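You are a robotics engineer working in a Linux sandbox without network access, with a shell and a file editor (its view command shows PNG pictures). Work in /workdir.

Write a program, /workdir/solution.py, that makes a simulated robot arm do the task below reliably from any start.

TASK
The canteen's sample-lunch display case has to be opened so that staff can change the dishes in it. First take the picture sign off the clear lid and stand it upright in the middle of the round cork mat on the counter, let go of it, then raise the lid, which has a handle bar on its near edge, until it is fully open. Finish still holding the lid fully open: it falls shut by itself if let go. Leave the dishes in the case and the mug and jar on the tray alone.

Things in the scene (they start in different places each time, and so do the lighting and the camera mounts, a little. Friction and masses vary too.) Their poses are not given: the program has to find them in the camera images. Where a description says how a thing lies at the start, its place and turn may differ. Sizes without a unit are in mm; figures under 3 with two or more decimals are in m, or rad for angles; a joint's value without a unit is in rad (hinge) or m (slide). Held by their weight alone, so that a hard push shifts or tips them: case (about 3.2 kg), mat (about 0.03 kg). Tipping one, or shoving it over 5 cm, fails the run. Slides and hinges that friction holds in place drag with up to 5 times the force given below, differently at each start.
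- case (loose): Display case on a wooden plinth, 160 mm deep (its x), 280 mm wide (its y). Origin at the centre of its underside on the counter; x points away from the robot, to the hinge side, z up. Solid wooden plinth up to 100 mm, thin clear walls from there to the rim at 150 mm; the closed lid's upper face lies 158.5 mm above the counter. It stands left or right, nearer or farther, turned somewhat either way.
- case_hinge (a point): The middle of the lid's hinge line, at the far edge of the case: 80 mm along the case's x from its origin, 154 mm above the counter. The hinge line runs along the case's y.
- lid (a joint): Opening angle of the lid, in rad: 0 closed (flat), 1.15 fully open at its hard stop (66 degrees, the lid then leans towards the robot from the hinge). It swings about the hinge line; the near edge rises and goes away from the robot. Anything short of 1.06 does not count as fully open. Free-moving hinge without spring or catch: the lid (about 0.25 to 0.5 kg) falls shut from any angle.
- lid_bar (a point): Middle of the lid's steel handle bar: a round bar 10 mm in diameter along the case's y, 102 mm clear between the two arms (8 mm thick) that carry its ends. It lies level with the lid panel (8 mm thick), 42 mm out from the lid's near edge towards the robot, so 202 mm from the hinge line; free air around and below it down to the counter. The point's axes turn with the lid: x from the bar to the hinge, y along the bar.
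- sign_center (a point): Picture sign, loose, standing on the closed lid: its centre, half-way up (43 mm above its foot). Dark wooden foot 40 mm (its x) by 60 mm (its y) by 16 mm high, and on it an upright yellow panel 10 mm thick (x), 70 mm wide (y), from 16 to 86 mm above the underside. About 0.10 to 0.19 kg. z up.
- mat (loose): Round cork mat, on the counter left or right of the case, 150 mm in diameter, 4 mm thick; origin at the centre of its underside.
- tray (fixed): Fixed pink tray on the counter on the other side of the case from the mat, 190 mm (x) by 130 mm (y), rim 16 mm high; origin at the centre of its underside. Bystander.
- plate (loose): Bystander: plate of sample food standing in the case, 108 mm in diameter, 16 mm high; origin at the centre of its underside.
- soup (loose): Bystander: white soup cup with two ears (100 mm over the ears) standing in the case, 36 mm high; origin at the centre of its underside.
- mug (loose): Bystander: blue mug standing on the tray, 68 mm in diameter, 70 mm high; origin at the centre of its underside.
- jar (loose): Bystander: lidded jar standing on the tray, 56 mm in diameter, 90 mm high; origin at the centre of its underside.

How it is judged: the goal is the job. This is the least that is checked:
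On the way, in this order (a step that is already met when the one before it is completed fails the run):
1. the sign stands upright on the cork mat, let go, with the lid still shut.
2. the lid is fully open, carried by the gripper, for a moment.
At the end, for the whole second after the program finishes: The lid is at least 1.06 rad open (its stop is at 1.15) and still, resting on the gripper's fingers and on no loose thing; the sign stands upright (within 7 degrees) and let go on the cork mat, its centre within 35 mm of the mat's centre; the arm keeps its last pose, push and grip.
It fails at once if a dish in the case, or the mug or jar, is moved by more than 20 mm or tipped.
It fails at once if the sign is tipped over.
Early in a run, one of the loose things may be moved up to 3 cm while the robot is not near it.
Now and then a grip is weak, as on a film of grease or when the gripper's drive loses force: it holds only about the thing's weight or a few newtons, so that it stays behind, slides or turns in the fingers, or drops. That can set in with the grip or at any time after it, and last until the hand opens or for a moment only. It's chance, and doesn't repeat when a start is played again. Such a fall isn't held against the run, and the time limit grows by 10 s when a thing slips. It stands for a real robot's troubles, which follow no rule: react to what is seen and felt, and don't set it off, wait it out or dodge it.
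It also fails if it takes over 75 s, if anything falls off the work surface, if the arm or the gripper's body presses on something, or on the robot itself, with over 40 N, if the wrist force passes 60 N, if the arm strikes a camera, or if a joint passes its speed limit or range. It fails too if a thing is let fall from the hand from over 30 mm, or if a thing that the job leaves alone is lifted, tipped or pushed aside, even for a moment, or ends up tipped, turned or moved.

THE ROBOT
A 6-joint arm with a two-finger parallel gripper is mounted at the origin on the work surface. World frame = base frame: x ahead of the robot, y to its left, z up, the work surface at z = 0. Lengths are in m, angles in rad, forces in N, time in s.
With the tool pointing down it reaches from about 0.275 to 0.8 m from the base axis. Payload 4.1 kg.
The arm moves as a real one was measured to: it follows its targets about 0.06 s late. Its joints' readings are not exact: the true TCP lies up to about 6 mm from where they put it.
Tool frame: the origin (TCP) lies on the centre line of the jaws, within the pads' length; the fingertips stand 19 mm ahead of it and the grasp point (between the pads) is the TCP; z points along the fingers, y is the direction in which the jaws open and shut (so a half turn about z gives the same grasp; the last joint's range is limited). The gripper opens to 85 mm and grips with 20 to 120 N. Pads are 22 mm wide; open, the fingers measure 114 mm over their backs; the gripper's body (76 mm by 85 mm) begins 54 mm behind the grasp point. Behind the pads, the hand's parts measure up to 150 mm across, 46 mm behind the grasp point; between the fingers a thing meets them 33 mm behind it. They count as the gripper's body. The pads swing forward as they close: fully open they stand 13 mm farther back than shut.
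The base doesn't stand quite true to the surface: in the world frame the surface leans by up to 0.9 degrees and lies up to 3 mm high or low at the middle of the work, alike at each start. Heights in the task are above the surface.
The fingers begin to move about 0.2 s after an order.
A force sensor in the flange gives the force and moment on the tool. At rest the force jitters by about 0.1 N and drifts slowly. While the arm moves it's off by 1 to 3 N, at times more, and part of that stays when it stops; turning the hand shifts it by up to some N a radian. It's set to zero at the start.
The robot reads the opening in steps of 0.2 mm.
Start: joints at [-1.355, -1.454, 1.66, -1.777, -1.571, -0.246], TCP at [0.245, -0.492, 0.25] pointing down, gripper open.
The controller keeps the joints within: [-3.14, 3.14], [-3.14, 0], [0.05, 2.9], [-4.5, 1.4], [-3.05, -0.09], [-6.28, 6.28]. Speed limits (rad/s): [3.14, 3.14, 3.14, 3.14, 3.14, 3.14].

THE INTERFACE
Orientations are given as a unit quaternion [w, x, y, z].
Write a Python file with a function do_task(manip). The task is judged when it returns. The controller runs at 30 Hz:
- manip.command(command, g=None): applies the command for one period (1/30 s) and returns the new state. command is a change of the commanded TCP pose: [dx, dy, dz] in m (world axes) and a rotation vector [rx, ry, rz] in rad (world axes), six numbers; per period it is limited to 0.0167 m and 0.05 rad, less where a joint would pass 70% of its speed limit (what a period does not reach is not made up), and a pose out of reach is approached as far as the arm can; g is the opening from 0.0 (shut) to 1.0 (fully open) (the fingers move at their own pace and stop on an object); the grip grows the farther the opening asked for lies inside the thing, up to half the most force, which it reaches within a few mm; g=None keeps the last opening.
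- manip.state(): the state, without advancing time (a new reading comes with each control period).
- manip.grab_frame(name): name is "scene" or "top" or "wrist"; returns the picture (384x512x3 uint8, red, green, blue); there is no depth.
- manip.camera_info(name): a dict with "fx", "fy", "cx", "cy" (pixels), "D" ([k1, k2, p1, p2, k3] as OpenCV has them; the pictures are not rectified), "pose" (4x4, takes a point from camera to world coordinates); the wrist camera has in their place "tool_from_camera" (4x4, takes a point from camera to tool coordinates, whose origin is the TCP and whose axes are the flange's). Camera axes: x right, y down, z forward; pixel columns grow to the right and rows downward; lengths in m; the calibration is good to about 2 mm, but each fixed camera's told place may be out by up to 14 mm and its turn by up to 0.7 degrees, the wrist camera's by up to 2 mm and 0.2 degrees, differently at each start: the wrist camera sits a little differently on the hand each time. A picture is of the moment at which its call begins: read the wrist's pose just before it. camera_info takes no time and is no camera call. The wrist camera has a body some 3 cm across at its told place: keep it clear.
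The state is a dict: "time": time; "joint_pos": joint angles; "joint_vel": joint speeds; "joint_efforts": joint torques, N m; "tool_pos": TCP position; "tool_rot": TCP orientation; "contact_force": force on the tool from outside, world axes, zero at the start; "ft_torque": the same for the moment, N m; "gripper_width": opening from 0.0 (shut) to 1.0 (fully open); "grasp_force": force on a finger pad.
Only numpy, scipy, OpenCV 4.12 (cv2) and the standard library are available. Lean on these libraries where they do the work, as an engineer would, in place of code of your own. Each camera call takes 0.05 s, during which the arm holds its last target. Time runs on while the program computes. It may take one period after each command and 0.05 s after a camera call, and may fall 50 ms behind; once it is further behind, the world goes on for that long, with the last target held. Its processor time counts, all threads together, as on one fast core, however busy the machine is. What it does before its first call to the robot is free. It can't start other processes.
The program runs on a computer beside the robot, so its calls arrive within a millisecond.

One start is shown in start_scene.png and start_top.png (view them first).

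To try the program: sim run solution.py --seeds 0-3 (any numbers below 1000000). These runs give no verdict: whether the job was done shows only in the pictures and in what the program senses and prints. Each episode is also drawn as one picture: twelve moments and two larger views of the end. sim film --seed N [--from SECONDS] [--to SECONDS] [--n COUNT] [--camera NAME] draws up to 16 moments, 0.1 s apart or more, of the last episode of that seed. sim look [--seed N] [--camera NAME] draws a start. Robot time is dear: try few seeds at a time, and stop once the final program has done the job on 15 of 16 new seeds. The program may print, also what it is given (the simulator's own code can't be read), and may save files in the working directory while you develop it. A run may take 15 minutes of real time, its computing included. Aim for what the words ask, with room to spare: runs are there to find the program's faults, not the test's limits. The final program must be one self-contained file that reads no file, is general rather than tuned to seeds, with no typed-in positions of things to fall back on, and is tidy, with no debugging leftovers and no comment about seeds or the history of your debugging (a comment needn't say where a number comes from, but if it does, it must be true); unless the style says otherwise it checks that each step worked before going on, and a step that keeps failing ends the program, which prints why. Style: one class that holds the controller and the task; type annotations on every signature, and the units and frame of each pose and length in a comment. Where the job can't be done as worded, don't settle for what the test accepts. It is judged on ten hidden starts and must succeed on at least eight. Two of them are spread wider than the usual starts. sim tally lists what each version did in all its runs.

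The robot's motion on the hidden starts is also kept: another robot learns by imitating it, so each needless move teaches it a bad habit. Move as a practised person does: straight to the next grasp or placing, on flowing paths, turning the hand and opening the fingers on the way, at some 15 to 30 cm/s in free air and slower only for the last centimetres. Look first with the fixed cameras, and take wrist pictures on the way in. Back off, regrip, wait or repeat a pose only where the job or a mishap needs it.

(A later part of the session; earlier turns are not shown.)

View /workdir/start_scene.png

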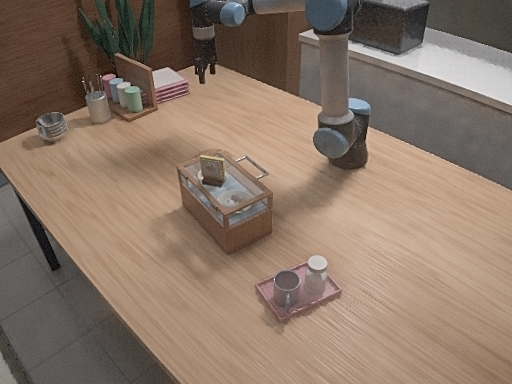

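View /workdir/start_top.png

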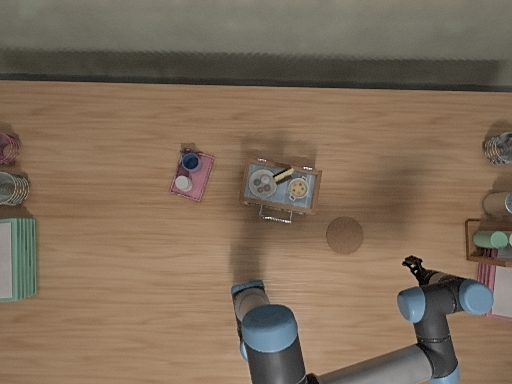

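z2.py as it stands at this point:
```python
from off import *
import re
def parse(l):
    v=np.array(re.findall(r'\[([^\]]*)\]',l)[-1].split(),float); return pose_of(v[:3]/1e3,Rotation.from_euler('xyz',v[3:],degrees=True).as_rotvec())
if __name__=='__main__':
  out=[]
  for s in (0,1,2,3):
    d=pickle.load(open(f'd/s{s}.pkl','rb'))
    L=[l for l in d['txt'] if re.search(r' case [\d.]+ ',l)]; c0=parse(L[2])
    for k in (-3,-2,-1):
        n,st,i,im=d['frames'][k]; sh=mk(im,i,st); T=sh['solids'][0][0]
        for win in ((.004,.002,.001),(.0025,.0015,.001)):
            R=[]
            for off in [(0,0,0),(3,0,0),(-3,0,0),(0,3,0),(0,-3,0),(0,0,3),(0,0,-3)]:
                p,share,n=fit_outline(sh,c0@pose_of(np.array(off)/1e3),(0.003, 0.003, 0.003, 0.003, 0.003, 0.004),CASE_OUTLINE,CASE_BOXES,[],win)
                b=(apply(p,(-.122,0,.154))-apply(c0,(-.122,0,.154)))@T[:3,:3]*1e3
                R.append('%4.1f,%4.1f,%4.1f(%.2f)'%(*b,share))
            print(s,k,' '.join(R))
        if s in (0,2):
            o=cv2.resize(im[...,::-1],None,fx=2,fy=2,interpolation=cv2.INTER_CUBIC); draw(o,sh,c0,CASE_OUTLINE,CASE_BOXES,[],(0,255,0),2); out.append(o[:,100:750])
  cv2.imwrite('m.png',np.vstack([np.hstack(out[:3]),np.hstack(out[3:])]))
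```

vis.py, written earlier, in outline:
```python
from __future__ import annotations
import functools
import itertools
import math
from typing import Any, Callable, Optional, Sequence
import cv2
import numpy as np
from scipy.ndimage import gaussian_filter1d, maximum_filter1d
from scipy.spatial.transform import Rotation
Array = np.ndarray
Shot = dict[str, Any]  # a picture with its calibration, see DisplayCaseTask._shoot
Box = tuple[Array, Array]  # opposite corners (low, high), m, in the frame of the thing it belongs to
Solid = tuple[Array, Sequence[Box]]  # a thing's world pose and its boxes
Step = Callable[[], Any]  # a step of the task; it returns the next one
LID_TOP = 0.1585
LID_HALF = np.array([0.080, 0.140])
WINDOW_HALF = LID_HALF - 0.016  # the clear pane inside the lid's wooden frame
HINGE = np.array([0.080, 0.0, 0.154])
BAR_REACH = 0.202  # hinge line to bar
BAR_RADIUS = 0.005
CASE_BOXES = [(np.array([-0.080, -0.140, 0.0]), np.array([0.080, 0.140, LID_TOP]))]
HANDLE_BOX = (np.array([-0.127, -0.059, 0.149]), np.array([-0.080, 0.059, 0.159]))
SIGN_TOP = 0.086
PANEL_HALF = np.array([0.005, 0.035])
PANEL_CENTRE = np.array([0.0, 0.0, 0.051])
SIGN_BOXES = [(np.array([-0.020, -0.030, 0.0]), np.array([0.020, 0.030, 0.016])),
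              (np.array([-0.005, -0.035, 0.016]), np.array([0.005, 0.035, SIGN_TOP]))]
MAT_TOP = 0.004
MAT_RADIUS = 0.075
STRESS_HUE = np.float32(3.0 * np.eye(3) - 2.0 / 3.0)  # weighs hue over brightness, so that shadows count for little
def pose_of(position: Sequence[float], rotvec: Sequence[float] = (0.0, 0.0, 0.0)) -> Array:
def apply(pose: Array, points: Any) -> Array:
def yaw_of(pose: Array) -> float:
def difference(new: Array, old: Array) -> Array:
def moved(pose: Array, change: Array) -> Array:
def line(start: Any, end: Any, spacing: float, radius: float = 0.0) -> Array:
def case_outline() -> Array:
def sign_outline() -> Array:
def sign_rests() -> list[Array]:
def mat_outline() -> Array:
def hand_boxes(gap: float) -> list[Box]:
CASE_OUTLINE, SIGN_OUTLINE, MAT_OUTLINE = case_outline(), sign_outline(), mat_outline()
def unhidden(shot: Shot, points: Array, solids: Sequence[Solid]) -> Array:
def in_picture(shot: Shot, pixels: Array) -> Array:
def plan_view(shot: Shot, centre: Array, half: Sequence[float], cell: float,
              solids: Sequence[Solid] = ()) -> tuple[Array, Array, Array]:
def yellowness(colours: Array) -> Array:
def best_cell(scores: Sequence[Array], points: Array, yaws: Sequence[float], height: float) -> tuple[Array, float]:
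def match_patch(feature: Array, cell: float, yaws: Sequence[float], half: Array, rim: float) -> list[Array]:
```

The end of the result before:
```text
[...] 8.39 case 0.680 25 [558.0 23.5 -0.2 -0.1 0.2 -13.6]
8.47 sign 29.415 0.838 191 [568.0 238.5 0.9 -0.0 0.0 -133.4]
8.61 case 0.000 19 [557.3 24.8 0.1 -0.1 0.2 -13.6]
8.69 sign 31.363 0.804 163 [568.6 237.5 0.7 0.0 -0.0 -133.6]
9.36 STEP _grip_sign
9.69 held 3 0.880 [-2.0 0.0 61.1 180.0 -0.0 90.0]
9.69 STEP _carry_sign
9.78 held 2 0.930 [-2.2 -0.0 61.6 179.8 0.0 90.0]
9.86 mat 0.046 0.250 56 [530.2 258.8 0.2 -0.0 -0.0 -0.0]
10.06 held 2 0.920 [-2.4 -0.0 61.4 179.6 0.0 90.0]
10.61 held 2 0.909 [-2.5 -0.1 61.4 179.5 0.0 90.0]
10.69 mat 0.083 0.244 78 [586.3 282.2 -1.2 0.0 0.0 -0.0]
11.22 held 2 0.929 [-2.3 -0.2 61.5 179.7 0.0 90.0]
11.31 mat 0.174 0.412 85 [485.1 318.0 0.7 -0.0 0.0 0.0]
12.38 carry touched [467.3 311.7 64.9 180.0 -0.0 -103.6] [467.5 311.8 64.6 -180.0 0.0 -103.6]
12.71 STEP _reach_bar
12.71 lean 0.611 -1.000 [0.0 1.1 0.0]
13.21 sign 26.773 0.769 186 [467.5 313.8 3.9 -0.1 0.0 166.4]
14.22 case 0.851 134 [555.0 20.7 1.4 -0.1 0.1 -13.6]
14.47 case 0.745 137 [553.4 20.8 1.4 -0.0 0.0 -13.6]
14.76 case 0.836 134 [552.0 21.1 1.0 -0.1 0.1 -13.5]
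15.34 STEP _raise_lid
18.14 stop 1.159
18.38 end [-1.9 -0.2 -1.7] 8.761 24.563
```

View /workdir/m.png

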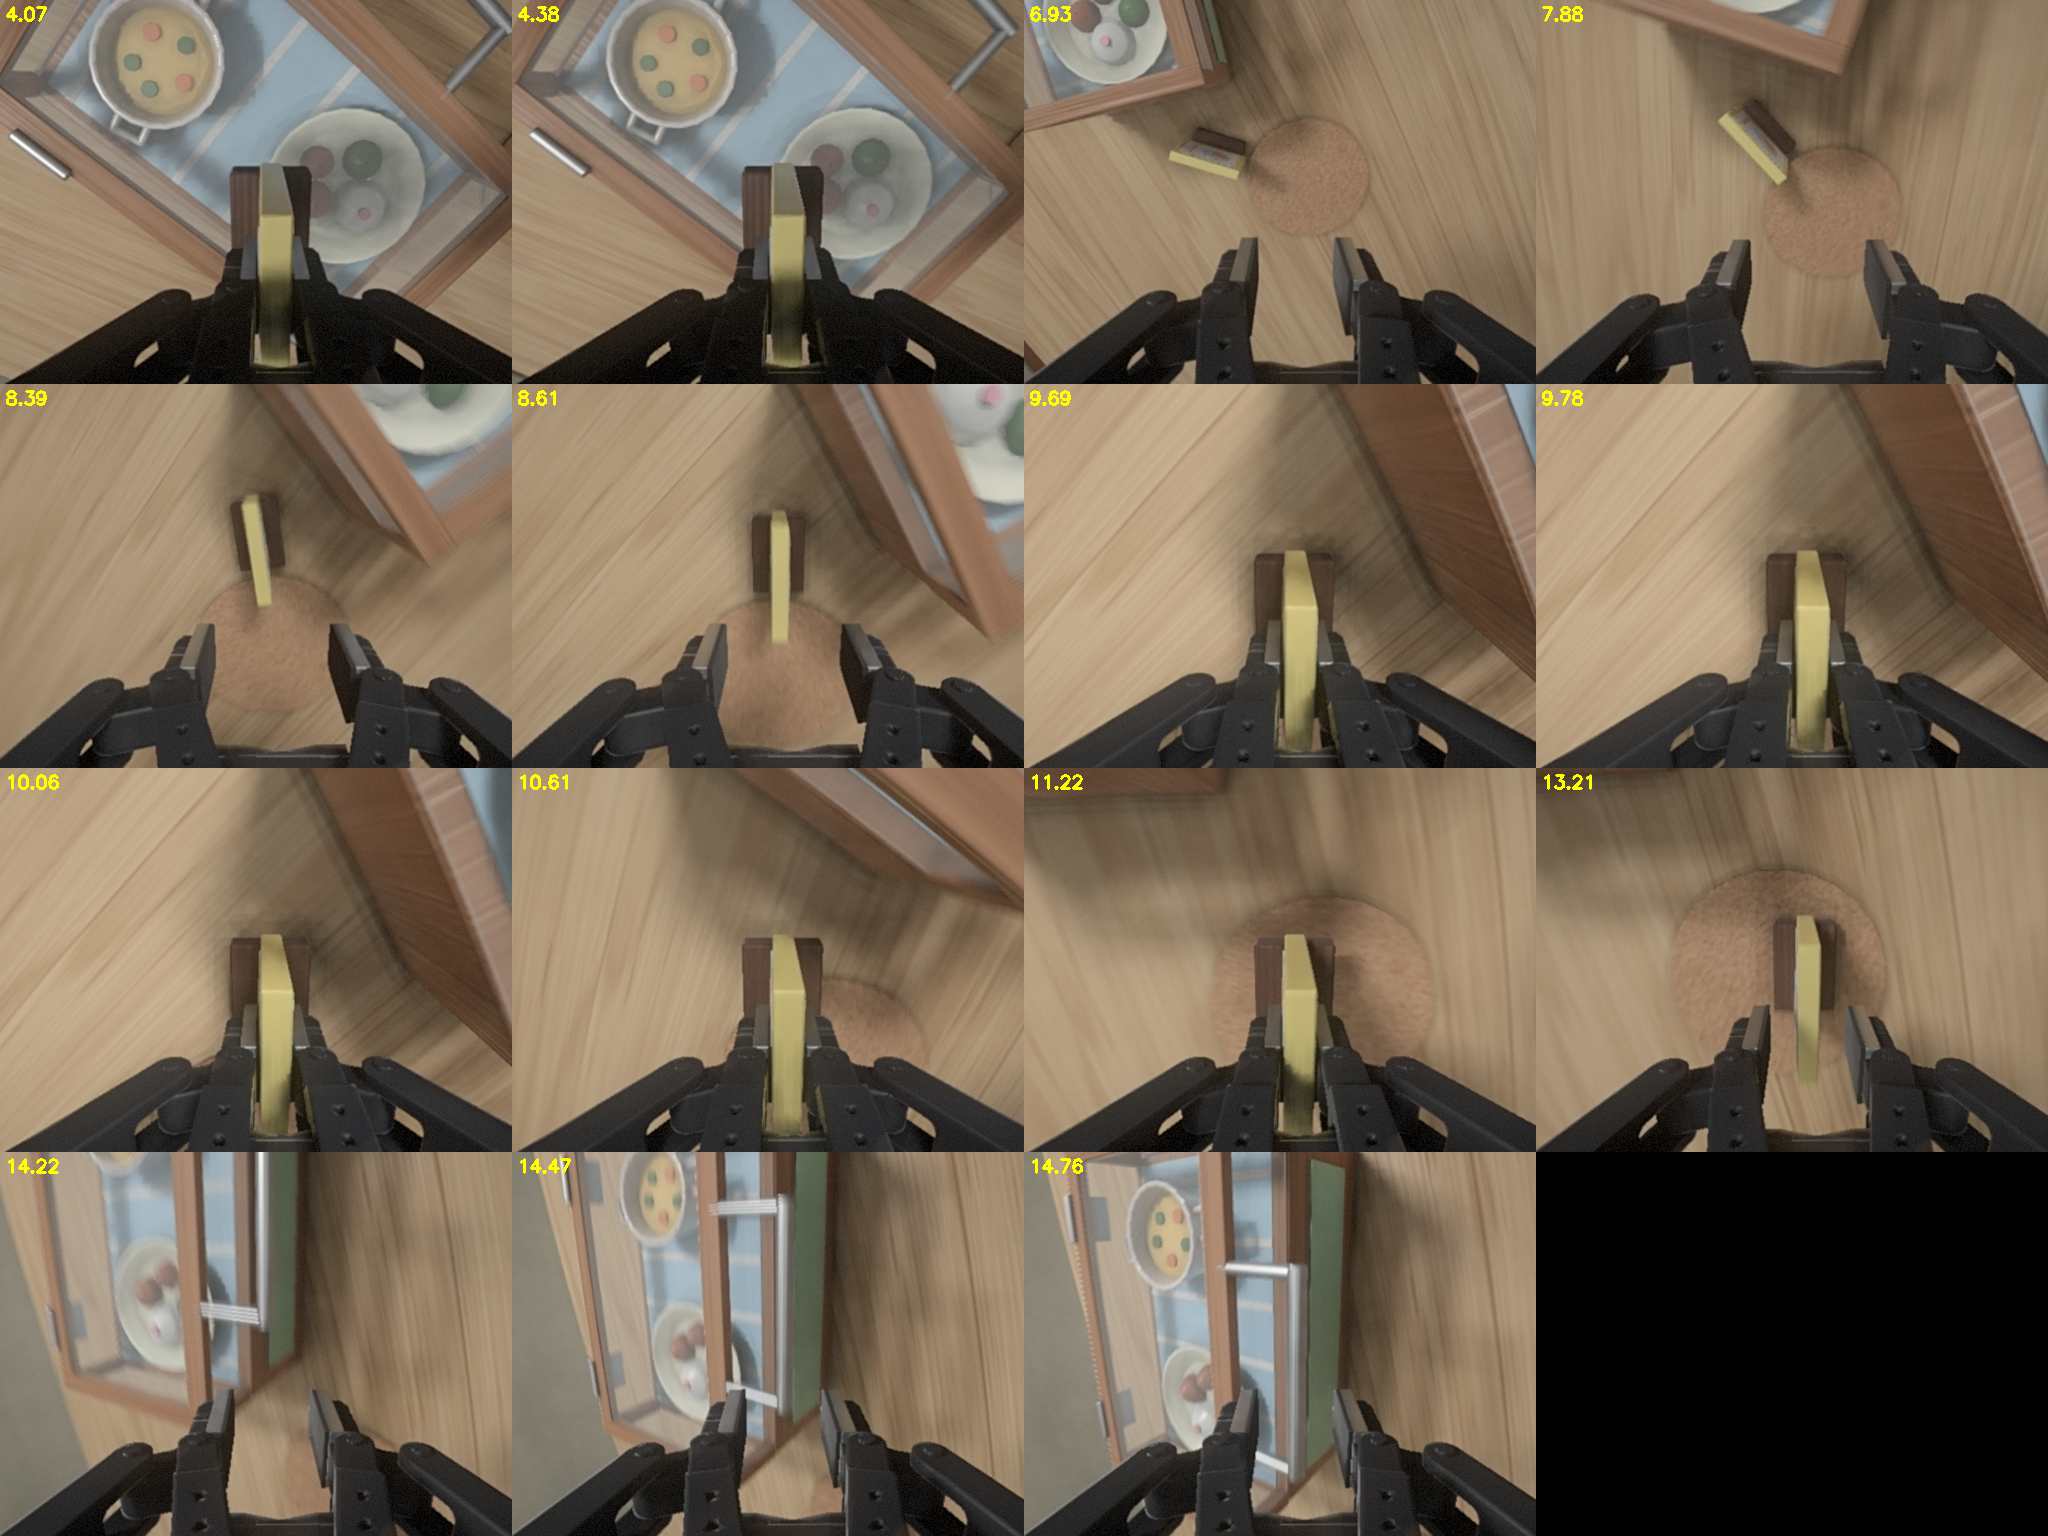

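```bash
cd /workdir; cat > z3.py <<'E'
from z2 import *
import vis
for s in [0,1,2,3,7,8,9,10,11,12,13,14,15]:
    d=pickle.load(open(f'd/s{s}.pkl','rb'))
    sv=[l for l in d['txt'] if ' survey' in l][0]; P=[parse('['+x+']') for x in re.findall(r'\[([^\]]*)\]',sv)]
    case=parse([l for l in d['txt'] if re.search(r' case [\d.]+ ',l)][2]); row=[]
    for n,st,i,im in d['frames'][1:]:
        sh=mk(im,i,st); T=sh['solids'][0][0]
        sol=[(case,CASE_BOXES)]
        if st['grasp_force']>5: sol.append((T@pose_of((0,0,.061),(math.pi,0,0))@pose_of((0,0,0),(0,0,math.pi/2)),SIGN_BOXES))
        g,sc=find_mat(sh,P[2][:3,3],(.06,.06),sol)
        p,share,n=fit_outline(sh,g,(0.005, 0.005, 0.003, 0.004, 0.004, 0.001),MAT_OUTLINE,[],sol)
        if n>40: row.append('%.1f:%.2f/%.2f/%d(%.0f,%.0f,%.0f)'%(st['time'],sc,share,n,*(p[:3,3]-P[2][:3,3])*1e3))
    print(s,' '.join(row))
E
python3 z3.py
```

```text
0 2.6:0.52/0.93/121(-6,7,3) 2.9:0.40/0.98/91(-5,6,1) 3.2:0.23/1.00/48(-2,-11,0) 6.0:0.61/0.89/134(-4,-14,2) 6.4:0.56/0.91/118(-4,-14,2) 6.8:0.45/0.85/110(-4,-14,1) 8.7:0.19/0.75/117(-4,-14,1) 9.9:0.10/0.26/74(-133,79,-0) 10.2:0.03/0.14/59(-134,82,0)
1 2.2:0.02/0.16/82(-24,132,0) 5.7:0.52/0.74/121(40,-26,-0) 6.1:0.51/0.72/122(39,-28,3) 6.5:0.50/0.80/111(39,-28,2) 8.5:0.26/0.71/118(39,-28,2) 10.0:0.02/0.05/73(-25,132,0)
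2 2.5:0.21/0.81/62(4,16,0) 2.8:0.14/0.87/45(7,12,0) 6.2:0.44/0.83/121(1,11,2) 6.6:0.42/0.78/118(1,12,0) 6.9:0.35/0.69/111(2,12,0) 8.9:0.12/0.62/117(1,12,-0) 10.1:0.06/0.34/58(15,122,1)
3 2.5:0.48/0.94/89(22,8,1) 2.8:0.33/1.00/63(23,7,0) 6.2:0.68/0.96/127(20,5,2) 6.6:0.65/0.99/119(19,4,2) 6.9:0.55/0.83/112(20,4,1) 9.0:0.28/0.78/116(19,4,2)
7 2.1:0.26/0.94/48(4,7,0) 5.8:0.52/0.86/132(-13,-3,2) 6.2:0.49/0.86/116(-14,-4,2) 6.5:0.41/0.71/111(-13,-4,2) 9.0:0.16/0.30/86(-95,69,-0)
8 2.6:0.06/0.37/57(5,-104,-0) 3.2:0.19/0.84/45(7,9,1) 4.6:0.02/0.32/41(96,121,-1) 5.5:0.44/0.84/100(8,12,-0) 5.9:0.52/0.83/116(9,12,-1) 6.3:0.45/0.46/111(10,10,-1) 8.2:0.22/0.73/117(9,12,-1)
9 5.5:0.44/0.81/102(-5,5,0) 5.9:0.32/0.77/115(-4,6,-1) 6.2:0.30/0.75/110(-4,6,-2) 8.1:0.12/0.17/58(60,-130,-0) 9.6:0.09/0.18/49(7,-75,1)
10 1.6:0.61/0.67/134(8,-3,2) 1.9:0.57/0.79/125(8,-3,2) 2.2:0.49/0.91/103(8,-5,0) 3.3:0.26/0.94/48(14,-23,1) 3.6:0.28/0.98/51(14,-23,1) 4.8:0.44/0.69/98(13,-24,-0) 5.3:0.43/0.58/117(11,-21,-0) 5.6:0.42/0.53/109(11,-26,-1) 7.6:0.20/0.58/117(11,-25,-0)
11 5.5:0.43/0.95/78(6,34,-1) 5.9:0.63/0.97/115(7,33,-4) 6.3:0.59/0.97/111(8,33,-4) 8.1:0.38/0.92/117(8,32,0) 9.4:0.07/0.34/59(15,-111,-0)
12 2.2:0.64/0.76/135(-4,1,2) 2.5:0.48/0.98/94(-5,-5,-1) 2.8:0.38/0.95/73(-3,1,1) 5.6:0.41/1.00/102(-6,-3,-2) 6.0:0.46/1.00/116(-6,-2,-2) 6.4:0.30/0.97/109(-5,-2,-1) 8.5:0.11/0.19/104(-102,33,0)
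13 2.7:0.05/0.17/63(37,51,0) 6.3:0.56/0.75/123(-21,-32,2) 6.8:0.54/0.87/120(-22,-32,2) 7.1:0.46/0.81/111(-21,-32,2) 9.0:0.24/0.81/117(-21,-32,2)
14 2.5:0.35/0.76/72(17,-17,1) 2.8:0.45/0.66/92(18,-17,1) 3.0:0.44/0.87/87(20,-16,1) 5.8:0.50/0.62/113(18,-10,0) 6.2:0.53/0.72/118(17,-11,-0) 6.6:0.48/0.77/112(17,-11,-2) 8.6:0.19/0.67/117(18,-11,-2)
15 2.6:0.16/0.46/65(4,-10,1) 3.0:0.25/0.83/66(4,-10,-0) 4.4:0.05/0.38/48(-60,-53,0) 6.9:0.33/0.66/145(20,5,2) 7.9:0.22/0.67/126(21,10,0) 8.4:0.12/0.37/78(33,-115,-0) 8.6:0.12/0.43/63(23,-113,-0) 9.7:0.04/0.18/57(64,-54,0) 9.8:0.04/0.18/57(64,-54,0) 11.2:0.17/0.38/85(19,6,0) 13.2:0.19/0.17/102(94,-24,0)
```

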